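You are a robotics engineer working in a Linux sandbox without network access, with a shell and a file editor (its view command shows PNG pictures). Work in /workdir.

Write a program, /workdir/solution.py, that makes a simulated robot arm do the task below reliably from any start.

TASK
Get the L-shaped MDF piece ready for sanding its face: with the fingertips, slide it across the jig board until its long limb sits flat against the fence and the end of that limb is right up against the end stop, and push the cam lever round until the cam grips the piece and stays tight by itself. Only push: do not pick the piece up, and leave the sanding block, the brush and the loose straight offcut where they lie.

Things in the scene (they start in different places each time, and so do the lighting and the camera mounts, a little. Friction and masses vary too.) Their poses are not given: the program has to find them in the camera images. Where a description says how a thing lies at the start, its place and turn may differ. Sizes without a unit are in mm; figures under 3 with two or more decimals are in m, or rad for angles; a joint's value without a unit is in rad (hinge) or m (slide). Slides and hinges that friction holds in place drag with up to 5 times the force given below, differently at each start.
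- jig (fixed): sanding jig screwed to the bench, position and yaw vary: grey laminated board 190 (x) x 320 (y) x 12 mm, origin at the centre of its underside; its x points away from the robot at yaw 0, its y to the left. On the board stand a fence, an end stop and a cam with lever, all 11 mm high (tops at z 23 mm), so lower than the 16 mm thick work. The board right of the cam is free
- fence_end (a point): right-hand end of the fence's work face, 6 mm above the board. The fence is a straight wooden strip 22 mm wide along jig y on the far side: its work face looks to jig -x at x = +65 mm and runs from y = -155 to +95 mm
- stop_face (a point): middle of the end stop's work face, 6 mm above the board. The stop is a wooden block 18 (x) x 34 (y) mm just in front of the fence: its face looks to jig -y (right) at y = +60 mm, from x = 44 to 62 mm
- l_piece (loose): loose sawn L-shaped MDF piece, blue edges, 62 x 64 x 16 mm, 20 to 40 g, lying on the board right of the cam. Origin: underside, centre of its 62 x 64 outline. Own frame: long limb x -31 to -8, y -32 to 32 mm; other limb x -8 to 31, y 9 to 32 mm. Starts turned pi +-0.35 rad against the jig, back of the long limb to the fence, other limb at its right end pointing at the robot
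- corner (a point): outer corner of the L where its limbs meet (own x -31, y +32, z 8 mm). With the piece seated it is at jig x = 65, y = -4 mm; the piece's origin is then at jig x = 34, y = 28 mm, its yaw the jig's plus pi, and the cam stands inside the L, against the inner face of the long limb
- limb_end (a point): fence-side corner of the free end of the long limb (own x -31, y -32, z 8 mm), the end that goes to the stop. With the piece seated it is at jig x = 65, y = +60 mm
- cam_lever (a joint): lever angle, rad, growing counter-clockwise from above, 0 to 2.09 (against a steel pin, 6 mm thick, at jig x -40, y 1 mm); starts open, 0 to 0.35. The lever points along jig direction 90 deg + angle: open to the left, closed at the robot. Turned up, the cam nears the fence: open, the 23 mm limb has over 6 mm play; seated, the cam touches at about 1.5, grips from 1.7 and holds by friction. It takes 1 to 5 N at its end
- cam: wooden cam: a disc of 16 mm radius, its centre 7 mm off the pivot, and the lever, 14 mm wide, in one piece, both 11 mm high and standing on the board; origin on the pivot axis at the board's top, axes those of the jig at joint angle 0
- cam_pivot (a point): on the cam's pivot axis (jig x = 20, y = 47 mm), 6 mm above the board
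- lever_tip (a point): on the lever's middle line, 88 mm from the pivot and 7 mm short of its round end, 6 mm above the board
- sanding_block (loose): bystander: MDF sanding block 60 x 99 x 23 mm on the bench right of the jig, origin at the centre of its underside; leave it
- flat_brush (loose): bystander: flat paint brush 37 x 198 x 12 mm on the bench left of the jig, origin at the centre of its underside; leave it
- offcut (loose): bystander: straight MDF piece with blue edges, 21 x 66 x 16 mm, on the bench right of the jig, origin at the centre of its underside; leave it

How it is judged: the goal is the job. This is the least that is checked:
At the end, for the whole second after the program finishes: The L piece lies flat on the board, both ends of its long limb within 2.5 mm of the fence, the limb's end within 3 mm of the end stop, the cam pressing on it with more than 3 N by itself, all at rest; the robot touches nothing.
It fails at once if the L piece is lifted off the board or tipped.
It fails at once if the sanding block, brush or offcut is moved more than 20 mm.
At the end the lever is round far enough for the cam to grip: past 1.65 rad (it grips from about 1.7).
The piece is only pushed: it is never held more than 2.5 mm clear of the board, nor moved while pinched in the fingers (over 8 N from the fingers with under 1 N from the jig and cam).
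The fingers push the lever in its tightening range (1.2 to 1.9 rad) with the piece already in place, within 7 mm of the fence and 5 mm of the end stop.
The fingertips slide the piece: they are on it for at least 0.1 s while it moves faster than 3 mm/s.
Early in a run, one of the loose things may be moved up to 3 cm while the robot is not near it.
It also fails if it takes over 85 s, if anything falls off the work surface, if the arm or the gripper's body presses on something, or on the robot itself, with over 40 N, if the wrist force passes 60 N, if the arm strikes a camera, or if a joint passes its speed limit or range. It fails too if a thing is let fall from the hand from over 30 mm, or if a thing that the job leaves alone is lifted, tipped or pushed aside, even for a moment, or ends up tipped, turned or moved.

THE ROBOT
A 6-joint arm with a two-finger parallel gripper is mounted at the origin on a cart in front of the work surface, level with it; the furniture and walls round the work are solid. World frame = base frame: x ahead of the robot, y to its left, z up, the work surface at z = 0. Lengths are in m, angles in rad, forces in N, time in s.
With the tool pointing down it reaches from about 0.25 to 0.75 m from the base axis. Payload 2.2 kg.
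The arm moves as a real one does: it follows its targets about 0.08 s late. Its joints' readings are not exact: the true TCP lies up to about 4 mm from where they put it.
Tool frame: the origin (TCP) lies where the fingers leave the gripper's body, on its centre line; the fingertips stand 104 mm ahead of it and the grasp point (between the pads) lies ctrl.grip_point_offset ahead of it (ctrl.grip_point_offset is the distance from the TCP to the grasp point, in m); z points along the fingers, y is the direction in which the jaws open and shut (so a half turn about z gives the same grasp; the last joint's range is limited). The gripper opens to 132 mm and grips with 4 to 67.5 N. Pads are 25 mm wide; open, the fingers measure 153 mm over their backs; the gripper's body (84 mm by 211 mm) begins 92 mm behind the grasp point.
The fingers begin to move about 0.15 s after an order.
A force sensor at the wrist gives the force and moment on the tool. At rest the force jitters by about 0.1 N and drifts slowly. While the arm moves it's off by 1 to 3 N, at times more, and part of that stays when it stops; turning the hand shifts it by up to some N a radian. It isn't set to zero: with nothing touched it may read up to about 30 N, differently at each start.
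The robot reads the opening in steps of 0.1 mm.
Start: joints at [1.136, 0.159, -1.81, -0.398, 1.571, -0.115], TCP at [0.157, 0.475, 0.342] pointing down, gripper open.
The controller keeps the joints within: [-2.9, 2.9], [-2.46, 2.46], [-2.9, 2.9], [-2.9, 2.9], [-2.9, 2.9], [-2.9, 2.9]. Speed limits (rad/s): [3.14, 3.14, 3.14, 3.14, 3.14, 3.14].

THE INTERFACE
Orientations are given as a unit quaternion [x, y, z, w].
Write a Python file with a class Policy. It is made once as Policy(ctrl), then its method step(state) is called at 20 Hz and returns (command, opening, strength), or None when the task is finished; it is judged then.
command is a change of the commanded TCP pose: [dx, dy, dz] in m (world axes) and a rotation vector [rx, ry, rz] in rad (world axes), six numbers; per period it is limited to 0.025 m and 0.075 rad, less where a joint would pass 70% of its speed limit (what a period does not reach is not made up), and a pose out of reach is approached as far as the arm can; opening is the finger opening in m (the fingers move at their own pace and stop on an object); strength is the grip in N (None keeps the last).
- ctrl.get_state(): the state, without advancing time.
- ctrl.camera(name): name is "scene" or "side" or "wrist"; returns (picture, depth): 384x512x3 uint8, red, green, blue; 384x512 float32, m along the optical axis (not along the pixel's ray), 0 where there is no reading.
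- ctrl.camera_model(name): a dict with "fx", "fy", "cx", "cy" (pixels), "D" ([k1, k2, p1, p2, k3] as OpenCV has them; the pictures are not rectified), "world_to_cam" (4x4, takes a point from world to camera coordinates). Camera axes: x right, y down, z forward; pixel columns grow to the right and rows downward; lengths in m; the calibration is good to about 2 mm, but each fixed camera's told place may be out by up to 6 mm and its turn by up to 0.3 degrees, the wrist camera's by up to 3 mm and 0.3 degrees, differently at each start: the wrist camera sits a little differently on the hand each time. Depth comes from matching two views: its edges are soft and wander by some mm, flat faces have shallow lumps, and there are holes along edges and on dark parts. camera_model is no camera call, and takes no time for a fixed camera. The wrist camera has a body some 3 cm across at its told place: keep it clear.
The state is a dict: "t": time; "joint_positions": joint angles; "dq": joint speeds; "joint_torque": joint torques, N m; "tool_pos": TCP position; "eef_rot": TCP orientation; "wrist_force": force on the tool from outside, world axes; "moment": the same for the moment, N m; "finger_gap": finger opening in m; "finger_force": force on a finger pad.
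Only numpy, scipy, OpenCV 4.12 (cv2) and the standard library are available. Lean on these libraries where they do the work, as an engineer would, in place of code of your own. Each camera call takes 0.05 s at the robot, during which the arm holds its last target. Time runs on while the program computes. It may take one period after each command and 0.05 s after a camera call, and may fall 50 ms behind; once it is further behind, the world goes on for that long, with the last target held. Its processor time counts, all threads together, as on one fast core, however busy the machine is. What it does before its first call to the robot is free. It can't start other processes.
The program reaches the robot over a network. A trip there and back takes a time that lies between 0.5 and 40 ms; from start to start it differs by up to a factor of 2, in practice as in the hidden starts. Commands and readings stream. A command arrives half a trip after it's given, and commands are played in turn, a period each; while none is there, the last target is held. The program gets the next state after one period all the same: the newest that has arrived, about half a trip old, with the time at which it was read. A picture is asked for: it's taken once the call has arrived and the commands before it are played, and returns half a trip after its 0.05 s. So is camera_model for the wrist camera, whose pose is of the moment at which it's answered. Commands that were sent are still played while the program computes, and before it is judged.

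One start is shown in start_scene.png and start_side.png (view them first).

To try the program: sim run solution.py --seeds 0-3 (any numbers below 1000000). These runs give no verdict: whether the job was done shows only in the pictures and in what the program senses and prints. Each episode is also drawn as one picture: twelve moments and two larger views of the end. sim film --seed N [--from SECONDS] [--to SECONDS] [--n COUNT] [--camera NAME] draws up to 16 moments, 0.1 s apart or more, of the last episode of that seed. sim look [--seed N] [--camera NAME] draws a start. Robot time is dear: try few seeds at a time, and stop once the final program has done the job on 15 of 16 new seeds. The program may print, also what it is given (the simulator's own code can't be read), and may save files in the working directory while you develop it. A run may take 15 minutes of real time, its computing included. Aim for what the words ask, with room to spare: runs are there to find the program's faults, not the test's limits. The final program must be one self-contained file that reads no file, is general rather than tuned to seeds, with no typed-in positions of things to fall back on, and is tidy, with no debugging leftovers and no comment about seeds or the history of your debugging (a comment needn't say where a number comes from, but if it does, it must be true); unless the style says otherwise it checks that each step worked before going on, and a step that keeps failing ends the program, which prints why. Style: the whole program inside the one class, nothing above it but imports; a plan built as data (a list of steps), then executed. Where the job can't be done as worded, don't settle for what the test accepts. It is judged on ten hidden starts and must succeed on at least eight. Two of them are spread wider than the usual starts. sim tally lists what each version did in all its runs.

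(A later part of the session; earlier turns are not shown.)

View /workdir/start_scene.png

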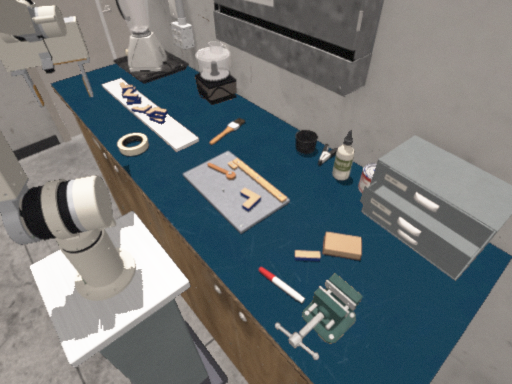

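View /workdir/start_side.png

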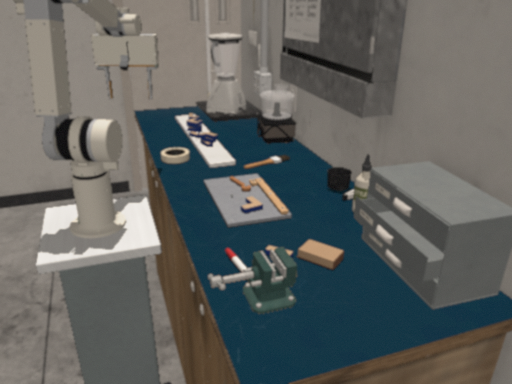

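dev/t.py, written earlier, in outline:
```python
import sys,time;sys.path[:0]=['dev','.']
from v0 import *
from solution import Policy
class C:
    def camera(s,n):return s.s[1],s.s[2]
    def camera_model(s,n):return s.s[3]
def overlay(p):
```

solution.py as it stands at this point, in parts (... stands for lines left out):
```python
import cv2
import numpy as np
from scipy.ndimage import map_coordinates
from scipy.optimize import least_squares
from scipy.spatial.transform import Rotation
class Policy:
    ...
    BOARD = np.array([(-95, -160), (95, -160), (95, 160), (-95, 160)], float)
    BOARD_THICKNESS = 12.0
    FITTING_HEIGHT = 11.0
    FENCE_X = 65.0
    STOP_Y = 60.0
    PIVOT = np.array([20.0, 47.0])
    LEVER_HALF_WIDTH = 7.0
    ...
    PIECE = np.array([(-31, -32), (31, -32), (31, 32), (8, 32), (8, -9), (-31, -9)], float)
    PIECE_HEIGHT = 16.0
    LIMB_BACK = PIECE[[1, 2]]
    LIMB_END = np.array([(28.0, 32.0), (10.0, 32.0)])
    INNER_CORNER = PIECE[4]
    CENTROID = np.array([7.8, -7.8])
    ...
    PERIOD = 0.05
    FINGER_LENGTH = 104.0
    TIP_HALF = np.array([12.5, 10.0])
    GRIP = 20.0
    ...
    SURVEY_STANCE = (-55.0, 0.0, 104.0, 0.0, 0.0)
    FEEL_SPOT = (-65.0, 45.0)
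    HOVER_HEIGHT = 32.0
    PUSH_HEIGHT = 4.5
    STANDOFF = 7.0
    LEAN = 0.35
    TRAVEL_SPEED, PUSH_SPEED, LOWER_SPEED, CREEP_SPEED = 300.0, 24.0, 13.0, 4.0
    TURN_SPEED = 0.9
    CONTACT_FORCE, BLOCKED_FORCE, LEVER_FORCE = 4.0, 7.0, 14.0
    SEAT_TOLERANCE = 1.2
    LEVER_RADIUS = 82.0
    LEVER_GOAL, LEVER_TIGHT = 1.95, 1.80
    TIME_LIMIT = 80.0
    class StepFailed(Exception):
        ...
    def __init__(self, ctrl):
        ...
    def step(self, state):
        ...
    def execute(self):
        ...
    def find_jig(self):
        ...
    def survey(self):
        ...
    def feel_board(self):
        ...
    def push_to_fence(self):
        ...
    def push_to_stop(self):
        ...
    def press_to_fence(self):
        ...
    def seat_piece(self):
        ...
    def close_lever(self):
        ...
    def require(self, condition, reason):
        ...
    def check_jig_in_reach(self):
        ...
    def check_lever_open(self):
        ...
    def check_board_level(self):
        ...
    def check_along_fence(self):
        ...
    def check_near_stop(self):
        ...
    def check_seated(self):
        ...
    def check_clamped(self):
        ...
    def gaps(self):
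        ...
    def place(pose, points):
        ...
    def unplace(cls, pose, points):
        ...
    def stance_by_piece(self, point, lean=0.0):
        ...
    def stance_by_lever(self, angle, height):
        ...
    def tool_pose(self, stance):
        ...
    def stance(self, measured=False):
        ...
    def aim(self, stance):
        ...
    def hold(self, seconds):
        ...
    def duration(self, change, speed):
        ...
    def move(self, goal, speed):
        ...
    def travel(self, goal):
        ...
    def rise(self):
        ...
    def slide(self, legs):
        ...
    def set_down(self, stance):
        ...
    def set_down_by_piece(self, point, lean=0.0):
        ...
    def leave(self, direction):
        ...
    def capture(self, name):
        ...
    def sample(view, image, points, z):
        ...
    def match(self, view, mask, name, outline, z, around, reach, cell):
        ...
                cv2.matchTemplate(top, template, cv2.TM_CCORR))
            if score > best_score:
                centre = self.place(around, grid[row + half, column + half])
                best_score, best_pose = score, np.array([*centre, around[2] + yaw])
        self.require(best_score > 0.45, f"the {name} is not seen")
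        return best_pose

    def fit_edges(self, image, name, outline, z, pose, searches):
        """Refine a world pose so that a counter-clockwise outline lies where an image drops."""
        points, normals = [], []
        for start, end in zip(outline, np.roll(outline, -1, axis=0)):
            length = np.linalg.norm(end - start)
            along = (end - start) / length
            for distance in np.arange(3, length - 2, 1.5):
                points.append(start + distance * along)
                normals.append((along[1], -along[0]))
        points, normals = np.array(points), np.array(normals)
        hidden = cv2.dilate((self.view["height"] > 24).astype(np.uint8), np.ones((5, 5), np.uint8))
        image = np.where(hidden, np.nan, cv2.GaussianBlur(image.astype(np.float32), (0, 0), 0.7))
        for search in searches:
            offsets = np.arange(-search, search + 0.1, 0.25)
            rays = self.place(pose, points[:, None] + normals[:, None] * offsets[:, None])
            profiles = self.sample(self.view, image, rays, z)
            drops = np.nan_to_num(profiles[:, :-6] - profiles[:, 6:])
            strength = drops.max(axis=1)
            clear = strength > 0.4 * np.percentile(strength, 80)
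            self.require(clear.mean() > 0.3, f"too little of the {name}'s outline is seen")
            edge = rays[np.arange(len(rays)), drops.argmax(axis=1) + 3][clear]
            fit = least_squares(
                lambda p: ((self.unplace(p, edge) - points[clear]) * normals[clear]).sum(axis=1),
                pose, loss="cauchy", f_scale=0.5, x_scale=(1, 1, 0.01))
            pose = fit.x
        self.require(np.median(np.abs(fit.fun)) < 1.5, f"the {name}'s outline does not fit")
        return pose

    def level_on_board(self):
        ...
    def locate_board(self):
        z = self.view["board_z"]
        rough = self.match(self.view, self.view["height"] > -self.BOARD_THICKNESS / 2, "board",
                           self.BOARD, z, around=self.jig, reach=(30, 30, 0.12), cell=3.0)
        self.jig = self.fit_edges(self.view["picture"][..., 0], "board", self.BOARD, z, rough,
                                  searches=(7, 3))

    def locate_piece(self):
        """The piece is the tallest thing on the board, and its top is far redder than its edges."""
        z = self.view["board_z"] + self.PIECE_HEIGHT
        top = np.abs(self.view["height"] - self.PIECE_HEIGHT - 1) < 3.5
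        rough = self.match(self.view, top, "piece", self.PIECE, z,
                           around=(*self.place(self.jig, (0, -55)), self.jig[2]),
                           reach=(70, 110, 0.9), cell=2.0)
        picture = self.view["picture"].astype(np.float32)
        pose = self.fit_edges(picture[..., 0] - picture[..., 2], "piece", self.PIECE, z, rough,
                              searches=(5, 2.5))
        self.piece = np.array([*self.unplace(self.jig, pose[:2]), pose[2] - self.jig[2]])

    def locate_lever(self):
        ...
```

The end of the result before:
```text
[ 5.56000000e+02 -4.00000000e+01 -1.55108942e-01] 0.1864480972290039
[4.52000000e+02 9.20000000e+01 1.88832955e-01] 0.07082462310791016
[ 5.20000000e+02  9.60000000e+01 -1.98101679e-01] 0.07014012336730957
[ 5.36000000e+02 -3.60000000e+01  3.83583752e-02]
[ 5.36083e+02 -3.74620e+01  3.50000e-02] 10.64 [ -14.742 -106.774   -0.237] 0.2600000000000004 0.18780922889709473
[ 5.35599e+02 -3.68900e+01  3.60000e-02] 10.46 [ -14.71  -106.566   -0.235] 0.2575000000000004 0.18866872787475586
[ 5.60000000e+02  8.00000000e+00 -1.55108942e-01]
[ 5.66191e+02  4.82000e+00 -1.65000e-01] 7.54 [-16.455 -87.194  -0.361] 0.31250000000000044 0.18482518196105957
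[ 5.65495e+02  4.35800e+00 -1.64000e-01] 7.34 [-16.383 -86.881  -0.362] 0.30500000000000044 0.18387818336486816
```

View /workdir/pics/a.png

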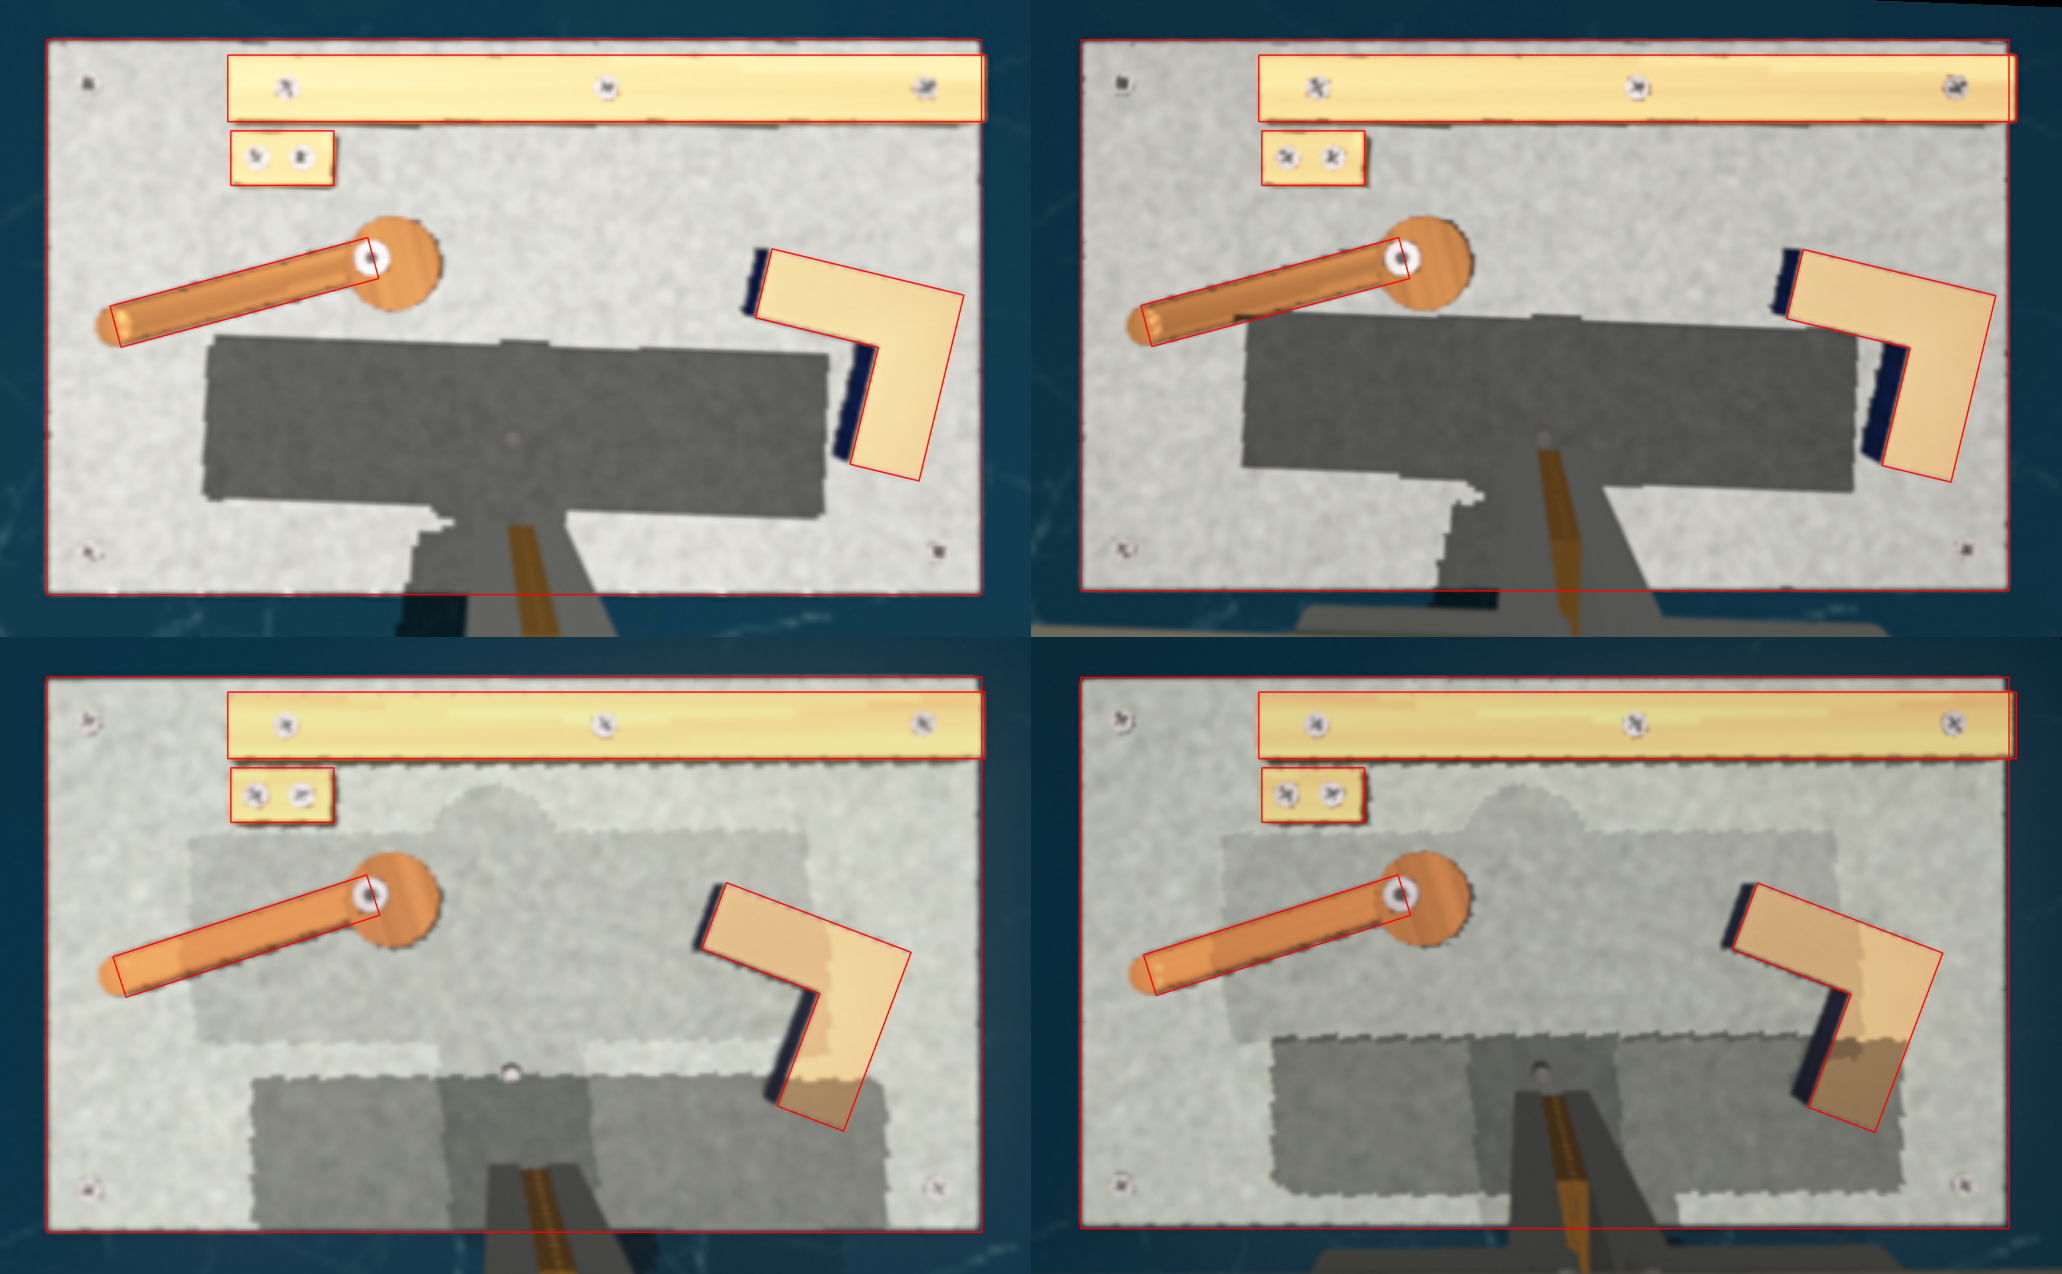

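```bash
cd /workdir; python3 - <<'E'
s=open('solution.py').read()
s=s.replace('''    def fit_edges(self, image, name, outline, z, pose, searches):
        """Refine a world pose so that a counter-clockwise outline lies where an image drops."""
''','''    def fit_edges(self, image, name, outline, z, pose, searches, z_play=0.01):
        """Refine a world pose so that a counter-clockwise outline lies where an image drops.

        The level z may change by z_play a search, to suit the outline's size. Returns both.
        """
''')
s=s.replace('''        for search in searches:
            offsets''','''        eye = -np.linalg.solve(self.view["projection"][:, :3], self.view["projection"][:, 3])
        for search in searches:
            offsets''')
s=s.replace('''            fit = least_squares(
                lambda p: ((self.unplace(p, edge) - points[clear]) * normals[clear]).sum(axis=1),
                pose, loss="cauchy", f_scale=0.5, x_scale=(1, 1, 0.01))
            pose = fit.x
''','''
            def misfit(guess):
                seen = eye[:2] + (edge - eye[:2]) * (1 - guess[3] / (eye[2] - z))
                return ((self.unplace(guess, seen) - points[clear]) * normals[clear]).sum(axis=1)

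            play = np.array([np.inf, np.inf, np.inf, z_play])
            fit = least_squares(misfit, [*pose, 0], bounds=(-play, play), loss="soft_l1",
                                f_scale=0.3, x_scale=(1, 1, 0.01, 1))
            pose, z = fit.x[:3], z + fit.x[3]
''')
s=s.replace('''outline does not fit")
        return pose
''','''outline does not fit")
        return pose, z
''')
s=s.replace('''        self.jig = self.fit_edges(self.view["picture"][..., 0], "board", self.BOARD, z, rough,
                                  searches=(7, 3))''','''        self.jig, self.view["board_z"] = self.fit_edges(
            self.view["picture"][..., 0], "board", self.BOARD, z, rough, (7, 3), z_play=4)''')
s=s.replace('''        pose = self.fit_edges(picture[..., 0] - picture[..., 2], "piece", self.PIECE, z, rough,
                              searches=(5, 2.5))''','''        pose, _ = self.fit_edges(picture[..., 0] - picture[..., 2], "piece", self.PIECE, z, rough,
                                 (5, 2.5))''')
open('solution.py','w').write(s)
E
OMP_NUM_THREADS=1 python3 dev/t.py
cat > dev/tail.py <<'E'

import pickle
Base=Policy
class Policy(Base):
    def __init__(s,c):
        super().__init__(c); s.views=[]; s.traces=[]; s.tr=None
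    def step(s,st):
        if s.tr is not None: s.tr.append(np.r_[st['t'],s.stance(),s.stance(True)[:3],s.place((0,0,-s.jig[2]),st['wrist_force'][:2]),st['wrist_force'][2]])
        r=super().step(st)
        if r is None: pickle.dump((s.views,s.traces),open('/workdir/dev/log_%d_%d.pkl'%tuple(s.j0[:2]),'wb')); print('log',s.j0.astype(int)[:2])
        return r
    def locate_piece(s):
        try: super().locate_piece()
        finally: s.views.append(dict(view={k:(v.astype('f4') if k in('height',) else v) for k,v in s.view.items() if k!='points'},jig=s.jig,piece=s.piece,lever=s.lever))
        if not hasattr(s,'j0'): s.j0=s.jig; print('jig',s.jig.round(2))
        print('%.1f'%s.state['t'],'piece',s.piece.round(2),'gaps',np.round(s.gaps(),2),'lever %.2f'%s.lever,'z %.1f %.1f'%(s.view['board_z'],s.board_z))
    def slide(s,legs):
        s.tr=[]; r=yield from super().slide(legs); tr=s.tr; s.traces.append(tr)
        a=np.array(tr); f=a[:,9:]-a[5:8,9:].mean(0)
        if r is not None or len(legs)>1: print('   slide',None if r is None else r.round(1),'last f',f[-1].round(1),'max before %.1f'%np.linalg.norm(f[:-3],axis=1).max())
        return r
E
cat > dev/run.sh <<'E'
cd /workdir; cat solution.py dev/tail.py > dev/w.py; sim run dev/w.py --seeds $1
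E
bash dev/run.sh 3-4
```

```text
[ 5.56000000e+02 -4.00000000e+01 -1.55108942e-01] 0.07578468322753906
[4.52000000e+02 9.20000000e+01 1.88832955e-01] 0.0770101547241211
[ 5.20000000e+02  9.60000000e+01 -1.98101679e-01] 0.06881308555603027
[ 5.36000000e+02 -3.60000000e+01  3.83583752e-02]
[ 5.36063e+02 -3.74400e+01  3.50000e-02] 10.02 [ -14.771 -106.94    -0.238] 0.2600000000000004 0.19132614135742188
[ 5.3558e+02 -3.6823e+01  3.7000e-02] 9.68 [ -14.807 -107.066   -0.237] 0.2575000000000004 0.18600106239318848
[ 5.60000000e+02  8.00000000e+00 -1.55108942e-01]
[ 5.66338e+02  5.19000e+00 -1.64000e-01] 6.18 [-16.661 -88.104  -0.361] 0.31250000000000044 0.1888577938079834
[ 5.65837e+02  4.84700e+00 -1.64000e-01] 5.93 [-16.791 -88.124  -0.362] 0.31000000000000044 0.18973588943481445
seed 3: ran (57.07 s, 0.88 s of it while the program computed)
  peaks (forces smoothed over 0.04 s; joint_speed as a share of its limit): {'wrist_N': 7.63, 'joint_speed': 0.23}
  printed:
    jig [ 5.3609e+02 -3.7450e+01  4.0000e-02]
    3.8 piece [ -14.78 -107.01   -0.24] gaps [ 57.12 138.24] lever 0.25 z 10.0 12.0
       slide [-64.7  45.2   0.2  -0.    0. ] last f [-4.3  0.2  7.9] max before 0.9
    10.1 piece [ -15.58 -106.59   -0.24] gaps [ 58.06 137.87] lever 0.25 z 10.4 10.2
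       slide [  29.5 -115.9    5.3   -0.     0. ] last f [-5.8  1.3  5.1] max before 1.6
    19.4 piece [  34.37 -118.35    0.  ] gaps [ -0.35 146.33] lever 0.26 z 9.8 10.2
    21.2 piece [ 3.3010e+01 -1.1743e+02 -1.0000e-02] gaps [  1.4  145.56] lever 0.26 z 10.7 10.2
       slide [ 40.  -17.5   5.2   0.    0.4] last f [-0.6 -5.2  0.5] max before 3.1
    34.1 piece [ 3.255e+01  2.757e+01 -1.000e-02] gaps [1.69 0.5 ] lever 0.26 z 9.9 10.2
    35.3 piece [32.81 27.95 -0.  ] gaps [1.25 0.07] lever 0.26 z 10.9 10.2
       slide [-9.  12.3  5.3 -0.   0. ] last f [-6.6 -0.   5.9] max before 1.1
    42.4 piece [ 3.439e+01  2.761e+01 -1.000e-02] gaps [-0.18  0.46] lever 0.26 z 9.9 10.2
       slide None last f [-3.9  2.8 -0.6] max before 5.7
    55.5 piece [ 3.465e+01  2.763e+01 -1.000e-02] gaps [-0.43  0.45] lever 1.96 z 9.8 10.2
    Done: -0.4 mm from the fence, 0.4 mm from the stop, lever at 1.96 rad
    log [536 -37]
seed 4: ran (48.01 s, 0.78 s of it while the program computed)
  peaks (forces smoothed over 0.04 s; joint_speed as a share of its limit): {'wrist_N': 8.92, 'joint_speed': 0.21}
  printed:
    jig [ 5.6637e+02  5.2300e+00 -1.6000e-01]
    3.7 piece [-16.8  -88.08  -0.36] gaps [ 64.17 121.71] lever 0.30 z 6.2 12.0
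       slide [-64.9  45.3   3.7   0.    0. ] last f [-4.3 -1.1  8.6] max before 1.0
    9.1 piece [-17.93 -88.05  -0.36] gaps [ 65.21 121.64] lever 0.30 z 7.2 10.0
    push the piece to the fence, try 1 of 3: something lies where the fingertips must go
    9.9 piece [-18.5  -88.02  -0.36] gaps [ 65.89 121.66] lever 0.30 z 7.0 10.0
    push the piece to the fence, try 2 of 3: something lies where the fingertips must go
    10.8 piece [-17.72 -88.04  -0.36] gaps [ 65.17 121.71] lever 0.30 z 7.8 10.0
       slide [  28.5 -100.5    5.3    0.     0. ] last f [-5.6 -0.2  4.5] max before 1.9
    19.7 piece [  34.35 -102.51   -0.  ] gaps [ -0.2  130.56] lever 0.32 z 6.2 10.0
    21.4 piece [ 3.2620e+01 -1.0338e+02 -1.0000e-02] gaps [  1.74 131.49] lever 0.32 z 7.6 10.0
       slide [ 40.  -17.7   5.3   0.    0.4] last f [-0.9 -5.3  0.5] max before 2.9
    33.6 piece [33.74 27.48 -0.  ] gaps [0.31 0.53] lever 0.31 z 5.8 10.0
       slide None last f [-4.4  2.   1.2] max before 5.7
    46.5 piece [ 3.437e+01  2.774e+01 -1.000e-02] gaps [-0.2   0.32] lever 1.95 z 6.1 10.0
    Done: -0.2 mm from the fence, 0.3 mm from the stop, lever at 1.95 rad
    log [566   5]
seed 3 drawn, picture: /workdir/pics/film_7_3.png
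seed 4 drawn, picture: /workdir/pics/film_7_4.png
2 run
```

View /workdir/pics/film_7_3.png

```bash
cd /workdir; cat > dev/l.py <<'E'
import sys;sys.path[:0]=['dev','.']
from t import *
np.set_printoptions(suppress=True,linewidth=200,precision=2)
views,traces=pickle.load(open('dev/log_%s.pkl'%sys.argv[1],'rb'))
ims=[]
for v in views:
    p=Policy(None);p.__dict__.update(v);ims.append(cv2.resize(overlay(p),None,fx=.6,fy=.6,interpolation=cv2.INTER_AREA))
while len(ims)%3:ims.append(ims[0]*0)
cv2.imwrite('pics/a.png',np.vstack([np.hstack(ims[i:i+3]) for i in range(0,len(ims),3)]))
if len(sys.argv)>2:
  for tr in traces:
    a=np.array(tr);a[:,9:]-=a[5:8,9:].mean(0)
    if len(a)>60: print(np.vstack([a[8:-4:6],a[-4:]]));print()
E
python3 dev/l.py 566_5 1
```

View /workdir/pics/a.png

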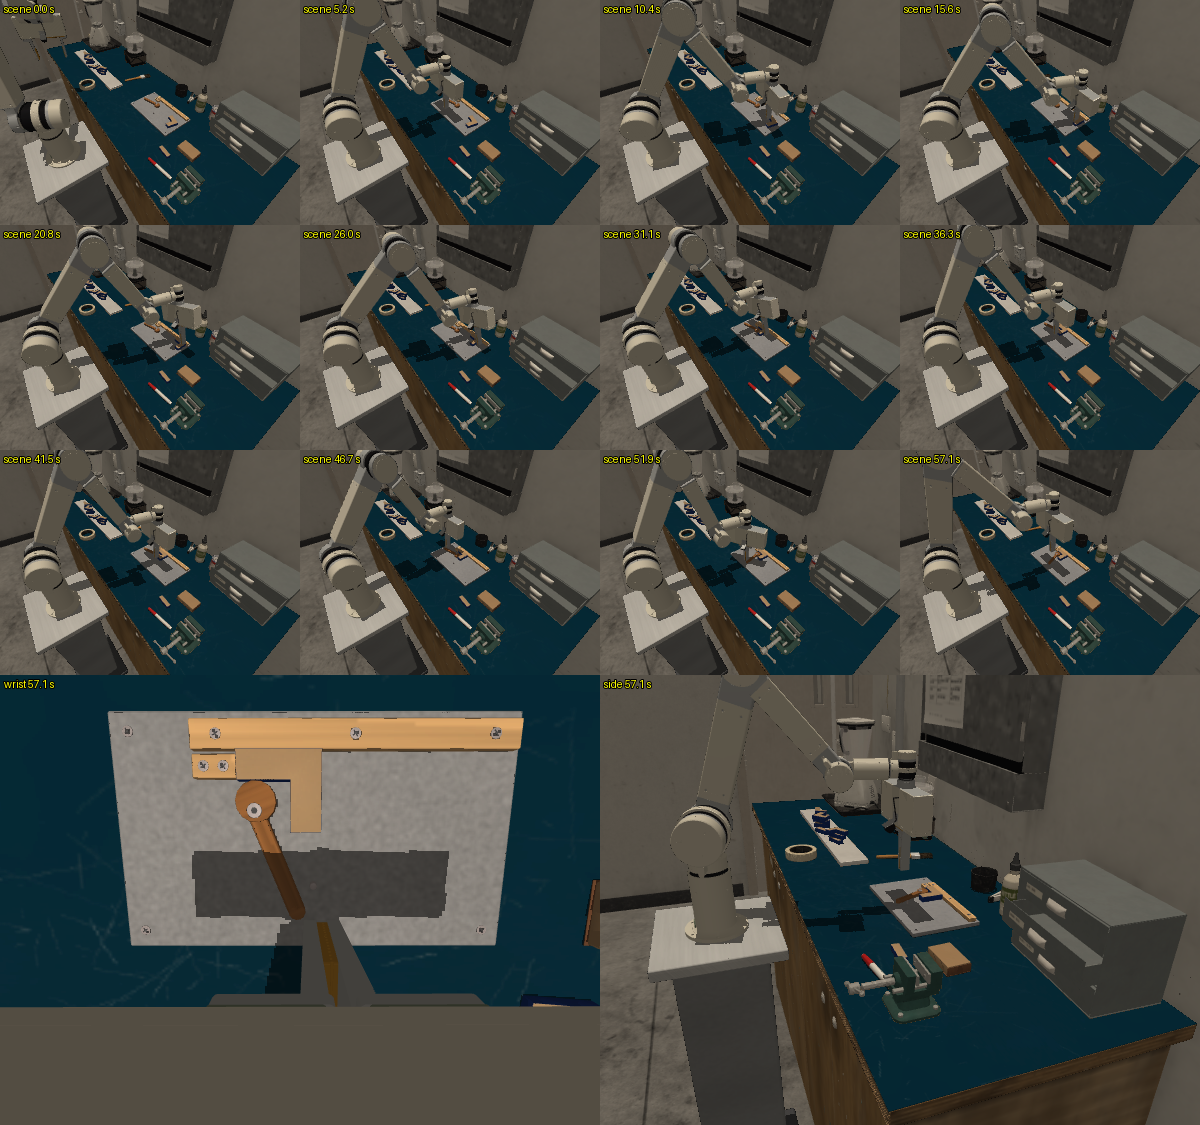

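```text
[[  5.95 -65.    45.     7.8    0.     0.   -65.02  45.22   8.48  -0.06   0.05   0.  ]
 [  6.25 -65.    45.     6.6    0.     0.   -64.67  45.27   8.85  -0.04  -0.18   0.28]
 [  6.55 -65.    45.     5.4    0.     0.   -64.69  45.28   7.12   0.27  -0.33   0.49]
 [  6.85 -65.    45.     4.2    0.     0.   -65.07  45.22   5.59   0.48  -0.14   0.32]
 [  7.15 -65.    45.     3.     0.     0.   -64.93  45.25   4.47   0.59  -0.53   0.34]
 [  7.45 -64.86  45.26   2.37   0.     0.   -64.88  45.27  -0.    -3.56  -0.91   8.26]
 [  7.75 -64.86  45.26  23.7    0.     0.   -67.16  44.85   8.27   0.3   -0.14  -0.32]
 [  8.05 -63.14  40.03  32.    -0.02   0.   -65.01  45.35  32.21   0.55  -0.3    0.45]
 [  8.35 -44.79 -15.63  32.    -0.18   0.   -56.41  21.63  34.67  -0.35   2.25   0.22]
 [  8.65 -26.44 -71.28  32.    -0.35   0.   -33.94 -43.9   37.05   1.14  -0.6   -0.55]
 [  8.95 -24.71 -76.52  32.    -0.36   0.   -24.36 -75.47  34.59   0.94   0.5    0.39]
 [  9.4  -24.71 -76.52  32.    -0.36   0.   -24.66 -75.89  32.97   0.4    0.46   0.4 ]
 [  9.7  -25.86 -76.51  32.    -0.36   0.   -24.65 -76.42  32.91   0.61   0.33   0.64]
 [ 10.18 -25.86 -76.51  32.    -0.36   0.   -25.94 -76.32  31.87   0.37   0.3    0.18]
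 [ 10.47 -26.41 -76.46  32.    -0.36   0.   -26.03 -76.32  31.92   0.28   0.25   0.37]
 [ 10.78 -26.41 -76.46  32.    -0.36   0.   -26.59 -76.35  31.8    0.4    0.05  -0.12]
 [ 11.12 -25.86 -76.46  23.8   -0.36   0.   -25.43 -76.42  33.72   0.24   0.33   1.67]
 [ 11.18 -25.73 -76.46  21.88  -0.36   0.   -24.92 -76.47  33.44   0.76   0.08   1.04]
 [ 11.22 -25.64 -76.46  20.52  -0.36   0.   -24.82 -76.46  31.44   0.01   0.27   0.97]
 [ 11.28 -25.61 -76.46  20.    -0.36   0.   -25.   -76.47  28.43   0.23   0.31   0.53]]

[[  13.53  -25.35  -77.04    4.5    -0.36    0.    -25.6   -76.42    5.17   -0.     -0.09    0.03]
 [  13.82  -23.79  -80.53    4.5    -0.36    0.    -25.59  -76.8     5.16    0.73   -0.24    0.23]
 [  14.12  -22.23  -84.01    4.5    -0.36    0.    -23.4   -81.59    5.23    0.26    0.77   -0.45]
 [  14.43  -20.67  -87.5     4.5    -0.36    0.    -21.48  -85.49    5.34    0.33   -0.1    -0.09]
 [  14.72  -14.67  -90.64    4.5    -0.32    0.    -18.2   -88.86    5.34   -0.29    0.19   -1.09]
 [  15.03   -7.79  -93.28    4.5    -0.26    0.    -11.1   -91.78    5.4     0.09   -0.67   -0.57]
 [  15.32   -0.9   -95.5     4.5    -0.21    0.     -4.26  -94.25    5.37    0.44   -0.24   -0.85]
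 [  15.62    5.99  -97.33    4.5    -0.15    0.      2.63  -96.24    5.36   -1.1    -0.45   -0.21]
 [  15.93   12.87  -98.78    4.5    -0.1     0.      9.51  -97.89    5.36    0.03   -0.83   -0.44]
 [  16.23   19.76  -99.84    4.5    -0.05    0.     16.4   -99.13    5.37   -1.21   -0.18   -0.54]
 [  16.52   25.7  -100.41    4.5     0.      0.     23.3   -99.93    5.37   -0.11   -0.79   -0.55]
 [  16.82   26.9  -100.41    4.5     0.      0.     26.32 -100.23    5.31   -0.76   -0.47   -0.21]
 [  17.12   28.1  -100.41    4.5     0.      0.     27.55 -100.37    5.36   -1.12   -0.54   -0.34]
 [  17.43   28.36 -100.35    5.34    0.      0.     28.54 -100.47    5.34   -3.63   -0.44    2.91]
 [  17.73   24.98  -96.97    5.34    0.      0.     28.48 -100.48    5.23    0.58    0.26   -0.15]
 [  18.02   23.48  -95.47    5.34    0.      0.     23.75  -97.18    5.01   -0.4    -0.71    0.1 ]
 [  18.32   23.48  -95.47   22.62    0.      0.     23.77  -95.42   11.75   -0.24   -1.     -1.47]
 [  18.62   20.79  -92.19   34.47    0.      0.     22.64  -95.05   31.81   -0.22   -0.63    0.07]
 [  18.93   -9.25  -55.66   62.02    0.      0.     10.39  -77.84   47.14    0.02    0.05   -0.28]
 [  19.23  -45.1   -12.05   94.91    0.      0.    -26.79  -32.25   81.66   -1.89   -0.65   -0.02]
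 [  19.52  -55.     -0.    104.      0.      0.    -53.01   -0.27  105.99   -0.93   -0.01    0.08]
 [  20.04  -52.98   -3.3   102.46    0.      0.01  -54.98    0.18  105.78   -0.13   -0.06   -0.34]
 [  20.34  -28.02  -43.57   83.93   -0.      0.1   -46.52  -22.25   94.71   -1.75   -1.16    1.76]
 [  20.64    8.98 -103.28   56.45   -0.      0.23  -11.99  -77.88   71.11   -1.45    0.14    0.67]
 [  20.94   37.38 -149.1    35.36   -0.      0.33   23.37 -132.15   44.71   -1.79   -1.42   -1.94]
 [  21.24   41.9  -156.39   32.     -0.      0.35   40.98 -155.38   31.52   -0.6    -0.44   -0.1 ]
 [  21.64   41.24 -156.68   28.2    -0.01    0.35   41.45 -155.8    32.02   -0.71   -0.01   -0.82]
 [  21.74   40.48 -157.02   23.8    -0.01    0.35   42.07 -155.86   32.37   -1.1     0.13   -0.79]
 [  21.79   40.14 -157.16   21.87   -0.01    0.35   42.44 -156.21   31.45   -0.6    -0.3    -0.16]
 [  21.84   39.91 -157.27   20.52   -0.01    0.35   42.71 -156.61   29.78   -1.36    0.26   -0.92]
 [  21.89   39.82 -157.31   20.     -0.01    0.35   42.94 -156.95   27.83   -0.64   -0.16   -0.63]]

[[  24.14   39.82 -156.1     4.5    -0.01    0.35   39.8  -157.31    5.15   -0.     -0.03    0.01]
 [  24.44   39.82 -148.89    4.5    -0.01    0.35   39.92 -155.15    5.17    0.63   -0.13   -0.13]
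 [  24.74   39.83 -141.68    4.5    -0.01    0.35   38.82 -145.57    3.56    0.61   -0.01    0.09]
 [  25.04   39.83 -134.46    4.5    -0.01    0.35   38.64 -137.74    2.91    0.47   -0.91   -0.49]
 [  25.34   39.84 -127.25    4.5    -0.01    0.35   39.64 -130.56    4.68    0.32   -0.4    -0.85]
 [  25.64   39.84 -120.03    4.5    -0.01    0.35   39.86 -123.35    5.28    0.36    0.02   -0.7 ]
 [  25.94   39.84 -112.82    4.5    -0.01    0.35   39.9  -116.18    5.35    0.4    -0.29   -0.02]
 [  26.24   39.85 -105.6     4.5    -0.01    0.35   39.92 -108.96    5.38    0.08   -0.09   -0.11]
 [  26.54   39.85  -98.39    4.5    -0.01    0.35   39.94 -101.8     5.41   -0.08   -0.42   -0.22]
 [  26.84   39.86  -91.18    4.5    -0.01    0.35   39.95  -94.61    5.47    0.19   -0.27   -0.19]
 [  27.14   39.86  -83.96    4.5    -0.01    0.35   39.98  -87.3     5.56   -0.56    0.68   -0.29]
 [  27.44   39.87  -76.75    4.5    -0.      0.35   40.05  -80.09    5.8    -0.11   -0.16   -0.56]
 [  27.74   39.87  -69.53    4.5    -0.      0.35   40.11  -72.84    6.13    0.16   -0.54    0.27]
 [  28.04   39.87  -62.32    4.5    -0.      0.35   40.2   -65.62    6.54   -0.25   -0.33   -0.49]
 [  28.34   39.88  -55.1     4.5    -0.      0.35   40.32  -58.4     7.07    0.5    -1.03    0.27]
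 [  28.64   39.88  -47.89    4.5    -0.      0.35   40.09  -51.26    5.87   -0.13   -0.47    1.26]
 [  28.94   39.89  -40.68    4.5    -0.      0.35   39.95  -44.      5.39   -0.16   -0.03    0.77]
 [  29.24   39.89  -33.46    4.5    -0.      0.35   39.97  -36.78    5.39    0.24   -0.86   -0.8 ]
 [  29.54   39.89  -26.25    4.5    -0.      0.35   39.96  -29.55    5.36    0.2    -0.44    0.11]
 [  29.84   39.9   -23.04    4.5     0.      0.35   39.98  -23.19    5.38    0.24   -0.45    0.04]
 [  30.14   39.9   -21.84    4.5     0.      0.35   39.96  -22.26    5.38   -0.05   -0.28   -0.1 ]
 [  30.44   39.9   -20.64    4.5     0.      0.35   39.95  -21.03    5.37    0.49    0.05   -0.61]
 [  30.74   39.9   -19.44    4.5     0.      0.35   39.97  -19.78    5.38    0.16    0.5    -0.11]
 [  31.04   39.9   -18.24    4.5     0.      0.35   39.97  -18.59    5.39   -0.3     0.14   -0.54]
 [  31.34   39.9   -17.04    4.5     0.      0.35   39.96  -17.84    5.33   -0.38   -2.89    0.17]
 [  31.64   39.99  -18.99    5.3     0.      0.35   39.98  -17.66    5.29   -0.77   -5.32    0.97]
 [  31.94   39.99  -22.69    5.3     0.      0.35   40.    -17.66    5.29   -0.55   -3.22    0.67]
 [  32.24   39.99  -22.69   14.7     0.      0.35   39.94  -19.83    5.06    0.16   -0.14   -0.98]
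 [  32.54   39.99  -22.69   32.      0.      0.35   38.35  -22.33   24.95   -1.13   -0.85    0.31]
 [  32.84    9.93  -15.51   54.78    0.      0.24   32.52  -11.97   38.09   -0.21   -0.1    -0.17]
 [  33.14  -40.16   -3.55   92.75    0.      0.05  -14.82    0.46   75.22    1.03    0.49   -1.51]
 [  33.44  -55.     -0.    104.      0.      0.    -52.15    0.15  105.87   -0.08   -0.84    1.12]
 [  33.98  -52.81    3.61  102.17    0.      0.    -54.5     0.12  106.04    0.13   -0.5     0.75]
 [  34.27  -30.34   45.29   80.61    0.02    0.    -45.11   16.67   93.99    0.22   -1.5    -0.18]
 [  34.58    0.89  103.21   50.67    0.05    0.    -15.5    71.15   65.69    1.75   -0.78    2.89]
 [  34.88   19.86  138.4    32.47    0.07    0.     13.49  123.27   39.68    0.71   -1.23   -0.48]
 [  35.17   20.36  139.32   32.      0.07    0.     20.47  138.5    32.     -0.07   -0.43    0.58]
 [  35.48   20.36  139.32   23.8     0.07    0.     20.2   139.23   31.5    -0.48   -0.18    0.65]
 [  35.52   20.36  139.32   21.87    0.07    0.     20.26  139.35   29.99    0.14   -0.66    0.36]
 [  35.58   20.36  139.32   20.52    0.07    0.     20.7   139.55   28.22   -0.22    0.32   -0.29]
 [  35.62   20.36  139.32   20.      0.07    0.     21.13  139.73   26.21    0.75   -0.05    0.55]]

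[[ 37.88  18.49 139.1    4.5    0.07   0.    20.35 139.54   5.14  -0.16  -0.23  -0.27]
 [ 38.17   7.42 137.1    4.5    0.11   0.    12.17 138.07   1.15   0.98  -0.12  -1.77]
 [ 38.48  -3.26 133.68   4.5    0.15   0.     1.89 135.83   4.69   0.62   0.57  -1.59]
 [ 38.77 -13.34 128.94   4.5    0.19   0.    -8.57 132.56   5.51   1.17  -0.33  -1.55]
 [ 39.08 -22.68 122.95   4.5    0.23   0.   -18.97 128.94   5.67   0.76  -0.45   0.92]
 [ 39.38 -31.11 115.82   4.5    0.27   0.   -27.6  120.91   5.28  -0.67   1.73   1.05]
 [ 39.67 -38.49 107.69   4.5    0.31   0.   -35.11 112.21   5.21  -0.5    1.79   0.72]
 [ 39.98 -44.7   98.71   4.5    0.35   0.   -41.81 103.48   5.27  -1.29   2.14   0.82]
 [ 40.27 -49.4   89.59   4.5    0.39   0.   -47.35  94.13   5.33  -1.31   0.89   0.68]
 [ 40.58 -51.91  83.15   4.5    0.42   0.   -50.73  86.37   5.33  -1.16   0.97   0.32]
 [ 40.88 -53.33  78.5    4.5    0.43   0.   -52.68  80.81   5.36  -1.5    0.77  -0.06]
 [ 41.17 -54.25  74.79   4.5    0.45   0.   -53.81  76.75   5.35  -2.28   1.22   0.47]
 [ 41.48 -54.96  71.27   4.5    0.46   0.   -54.59  73.27   5.34  -1.61   0.46   0.19]
 [ 41.77 -55.57  67.27   4.5    0.48   0.   -55.23  69.61   5.34  -2.28   0.55   0.74]
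 [ 42.08 -56.    63.01   4.5    0.49   0.   -55.74  65.33   5.36  -2.56   0.84   0.29]
 [ 42.38 -56.17  58.74   4.5    0.51   0.   -56.05  61.1    5.35  -2.78   0.72   0.77]
 [ 42.67 -56.12  54.47   4.5    0.52   0.   -56.16  56.89   5.34  -2.3    0.78   1.23]
 [ 42.98 -55.85  50.23   4.5    0.54   0.   -56.05  52.72   5.33  -3.02   1.38   0.2 ]
 [ 43.27 -55.36  46.01   4.5    0.56   0.   -55.69  48.5    5.3   -3.66   0.97   0.35]
 [ 43.58 -54.64  41.83   4.5    0.57   0.   -55.1   44.25   5.26  -3.57   1.4    1.51]
 [ 43.88 -53.87  38.39   4.5    0.59   0.   -54.28  40.05   5.25  -4.23   1.22   0.47]
 [ 44.17 -54.05  39.96   4.5    0.59   0.   -53.93  38.57   5.25  -4.33   2.01   1.12]
 [ 44.48 -54.45  43.35   4.5    0.59   0.   -53.93  38.71   5.28  -0.55  -0.55   0.24]
 [ 44.77 -54.45  43.35  18.25   0.59   0.   -54.61  41.82   7.54  -0.32  -1.24  -0.34]
 [ 45.08 -54.45  43.12  32.4    0.58   0.   -54.06  43.58  30.66  -0.55  -0.96  -0.16]
 [ 45.38 -54.57  33.75  47.95   0.46   0.   -55.48  43.15  38.06  -0.1   -1.11   0.7 ]
 [ 45.67 -54.78  17.46  75.     0.24   0.   -55.96  30.53  61.02  -0.76  -2.2   -0.24]
 [ 45.98 -54.96   3.48  98.22   0.05   0.   -55.9   14.19  88.41  -1.04  -0.19   1.15]
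 [ 46.27 -55.     0.   104.     0.     0.   -55.64   4.07 104.59  -0.55  -0.52   0.56]
 [ 46.33 -55.     0.   104.     0.     0.   -55.5    3.18 105.13  -0.37  -0.35   0.35]
 [ 46.38 -55.     0.   104.     0.     0.   -55.42   2.51 105.1   -0.36  -0.34   0.13]
 [ 46.42 -55.     0.   104.     0.     0.   -55.36   1.99 105.07  -0.09  -0.25  -0.32]
 [ 46.48 -55.     0.   104.     0.     0.   -55.28   1.57 105.07  -0.3   -0.16   0.24]]
```

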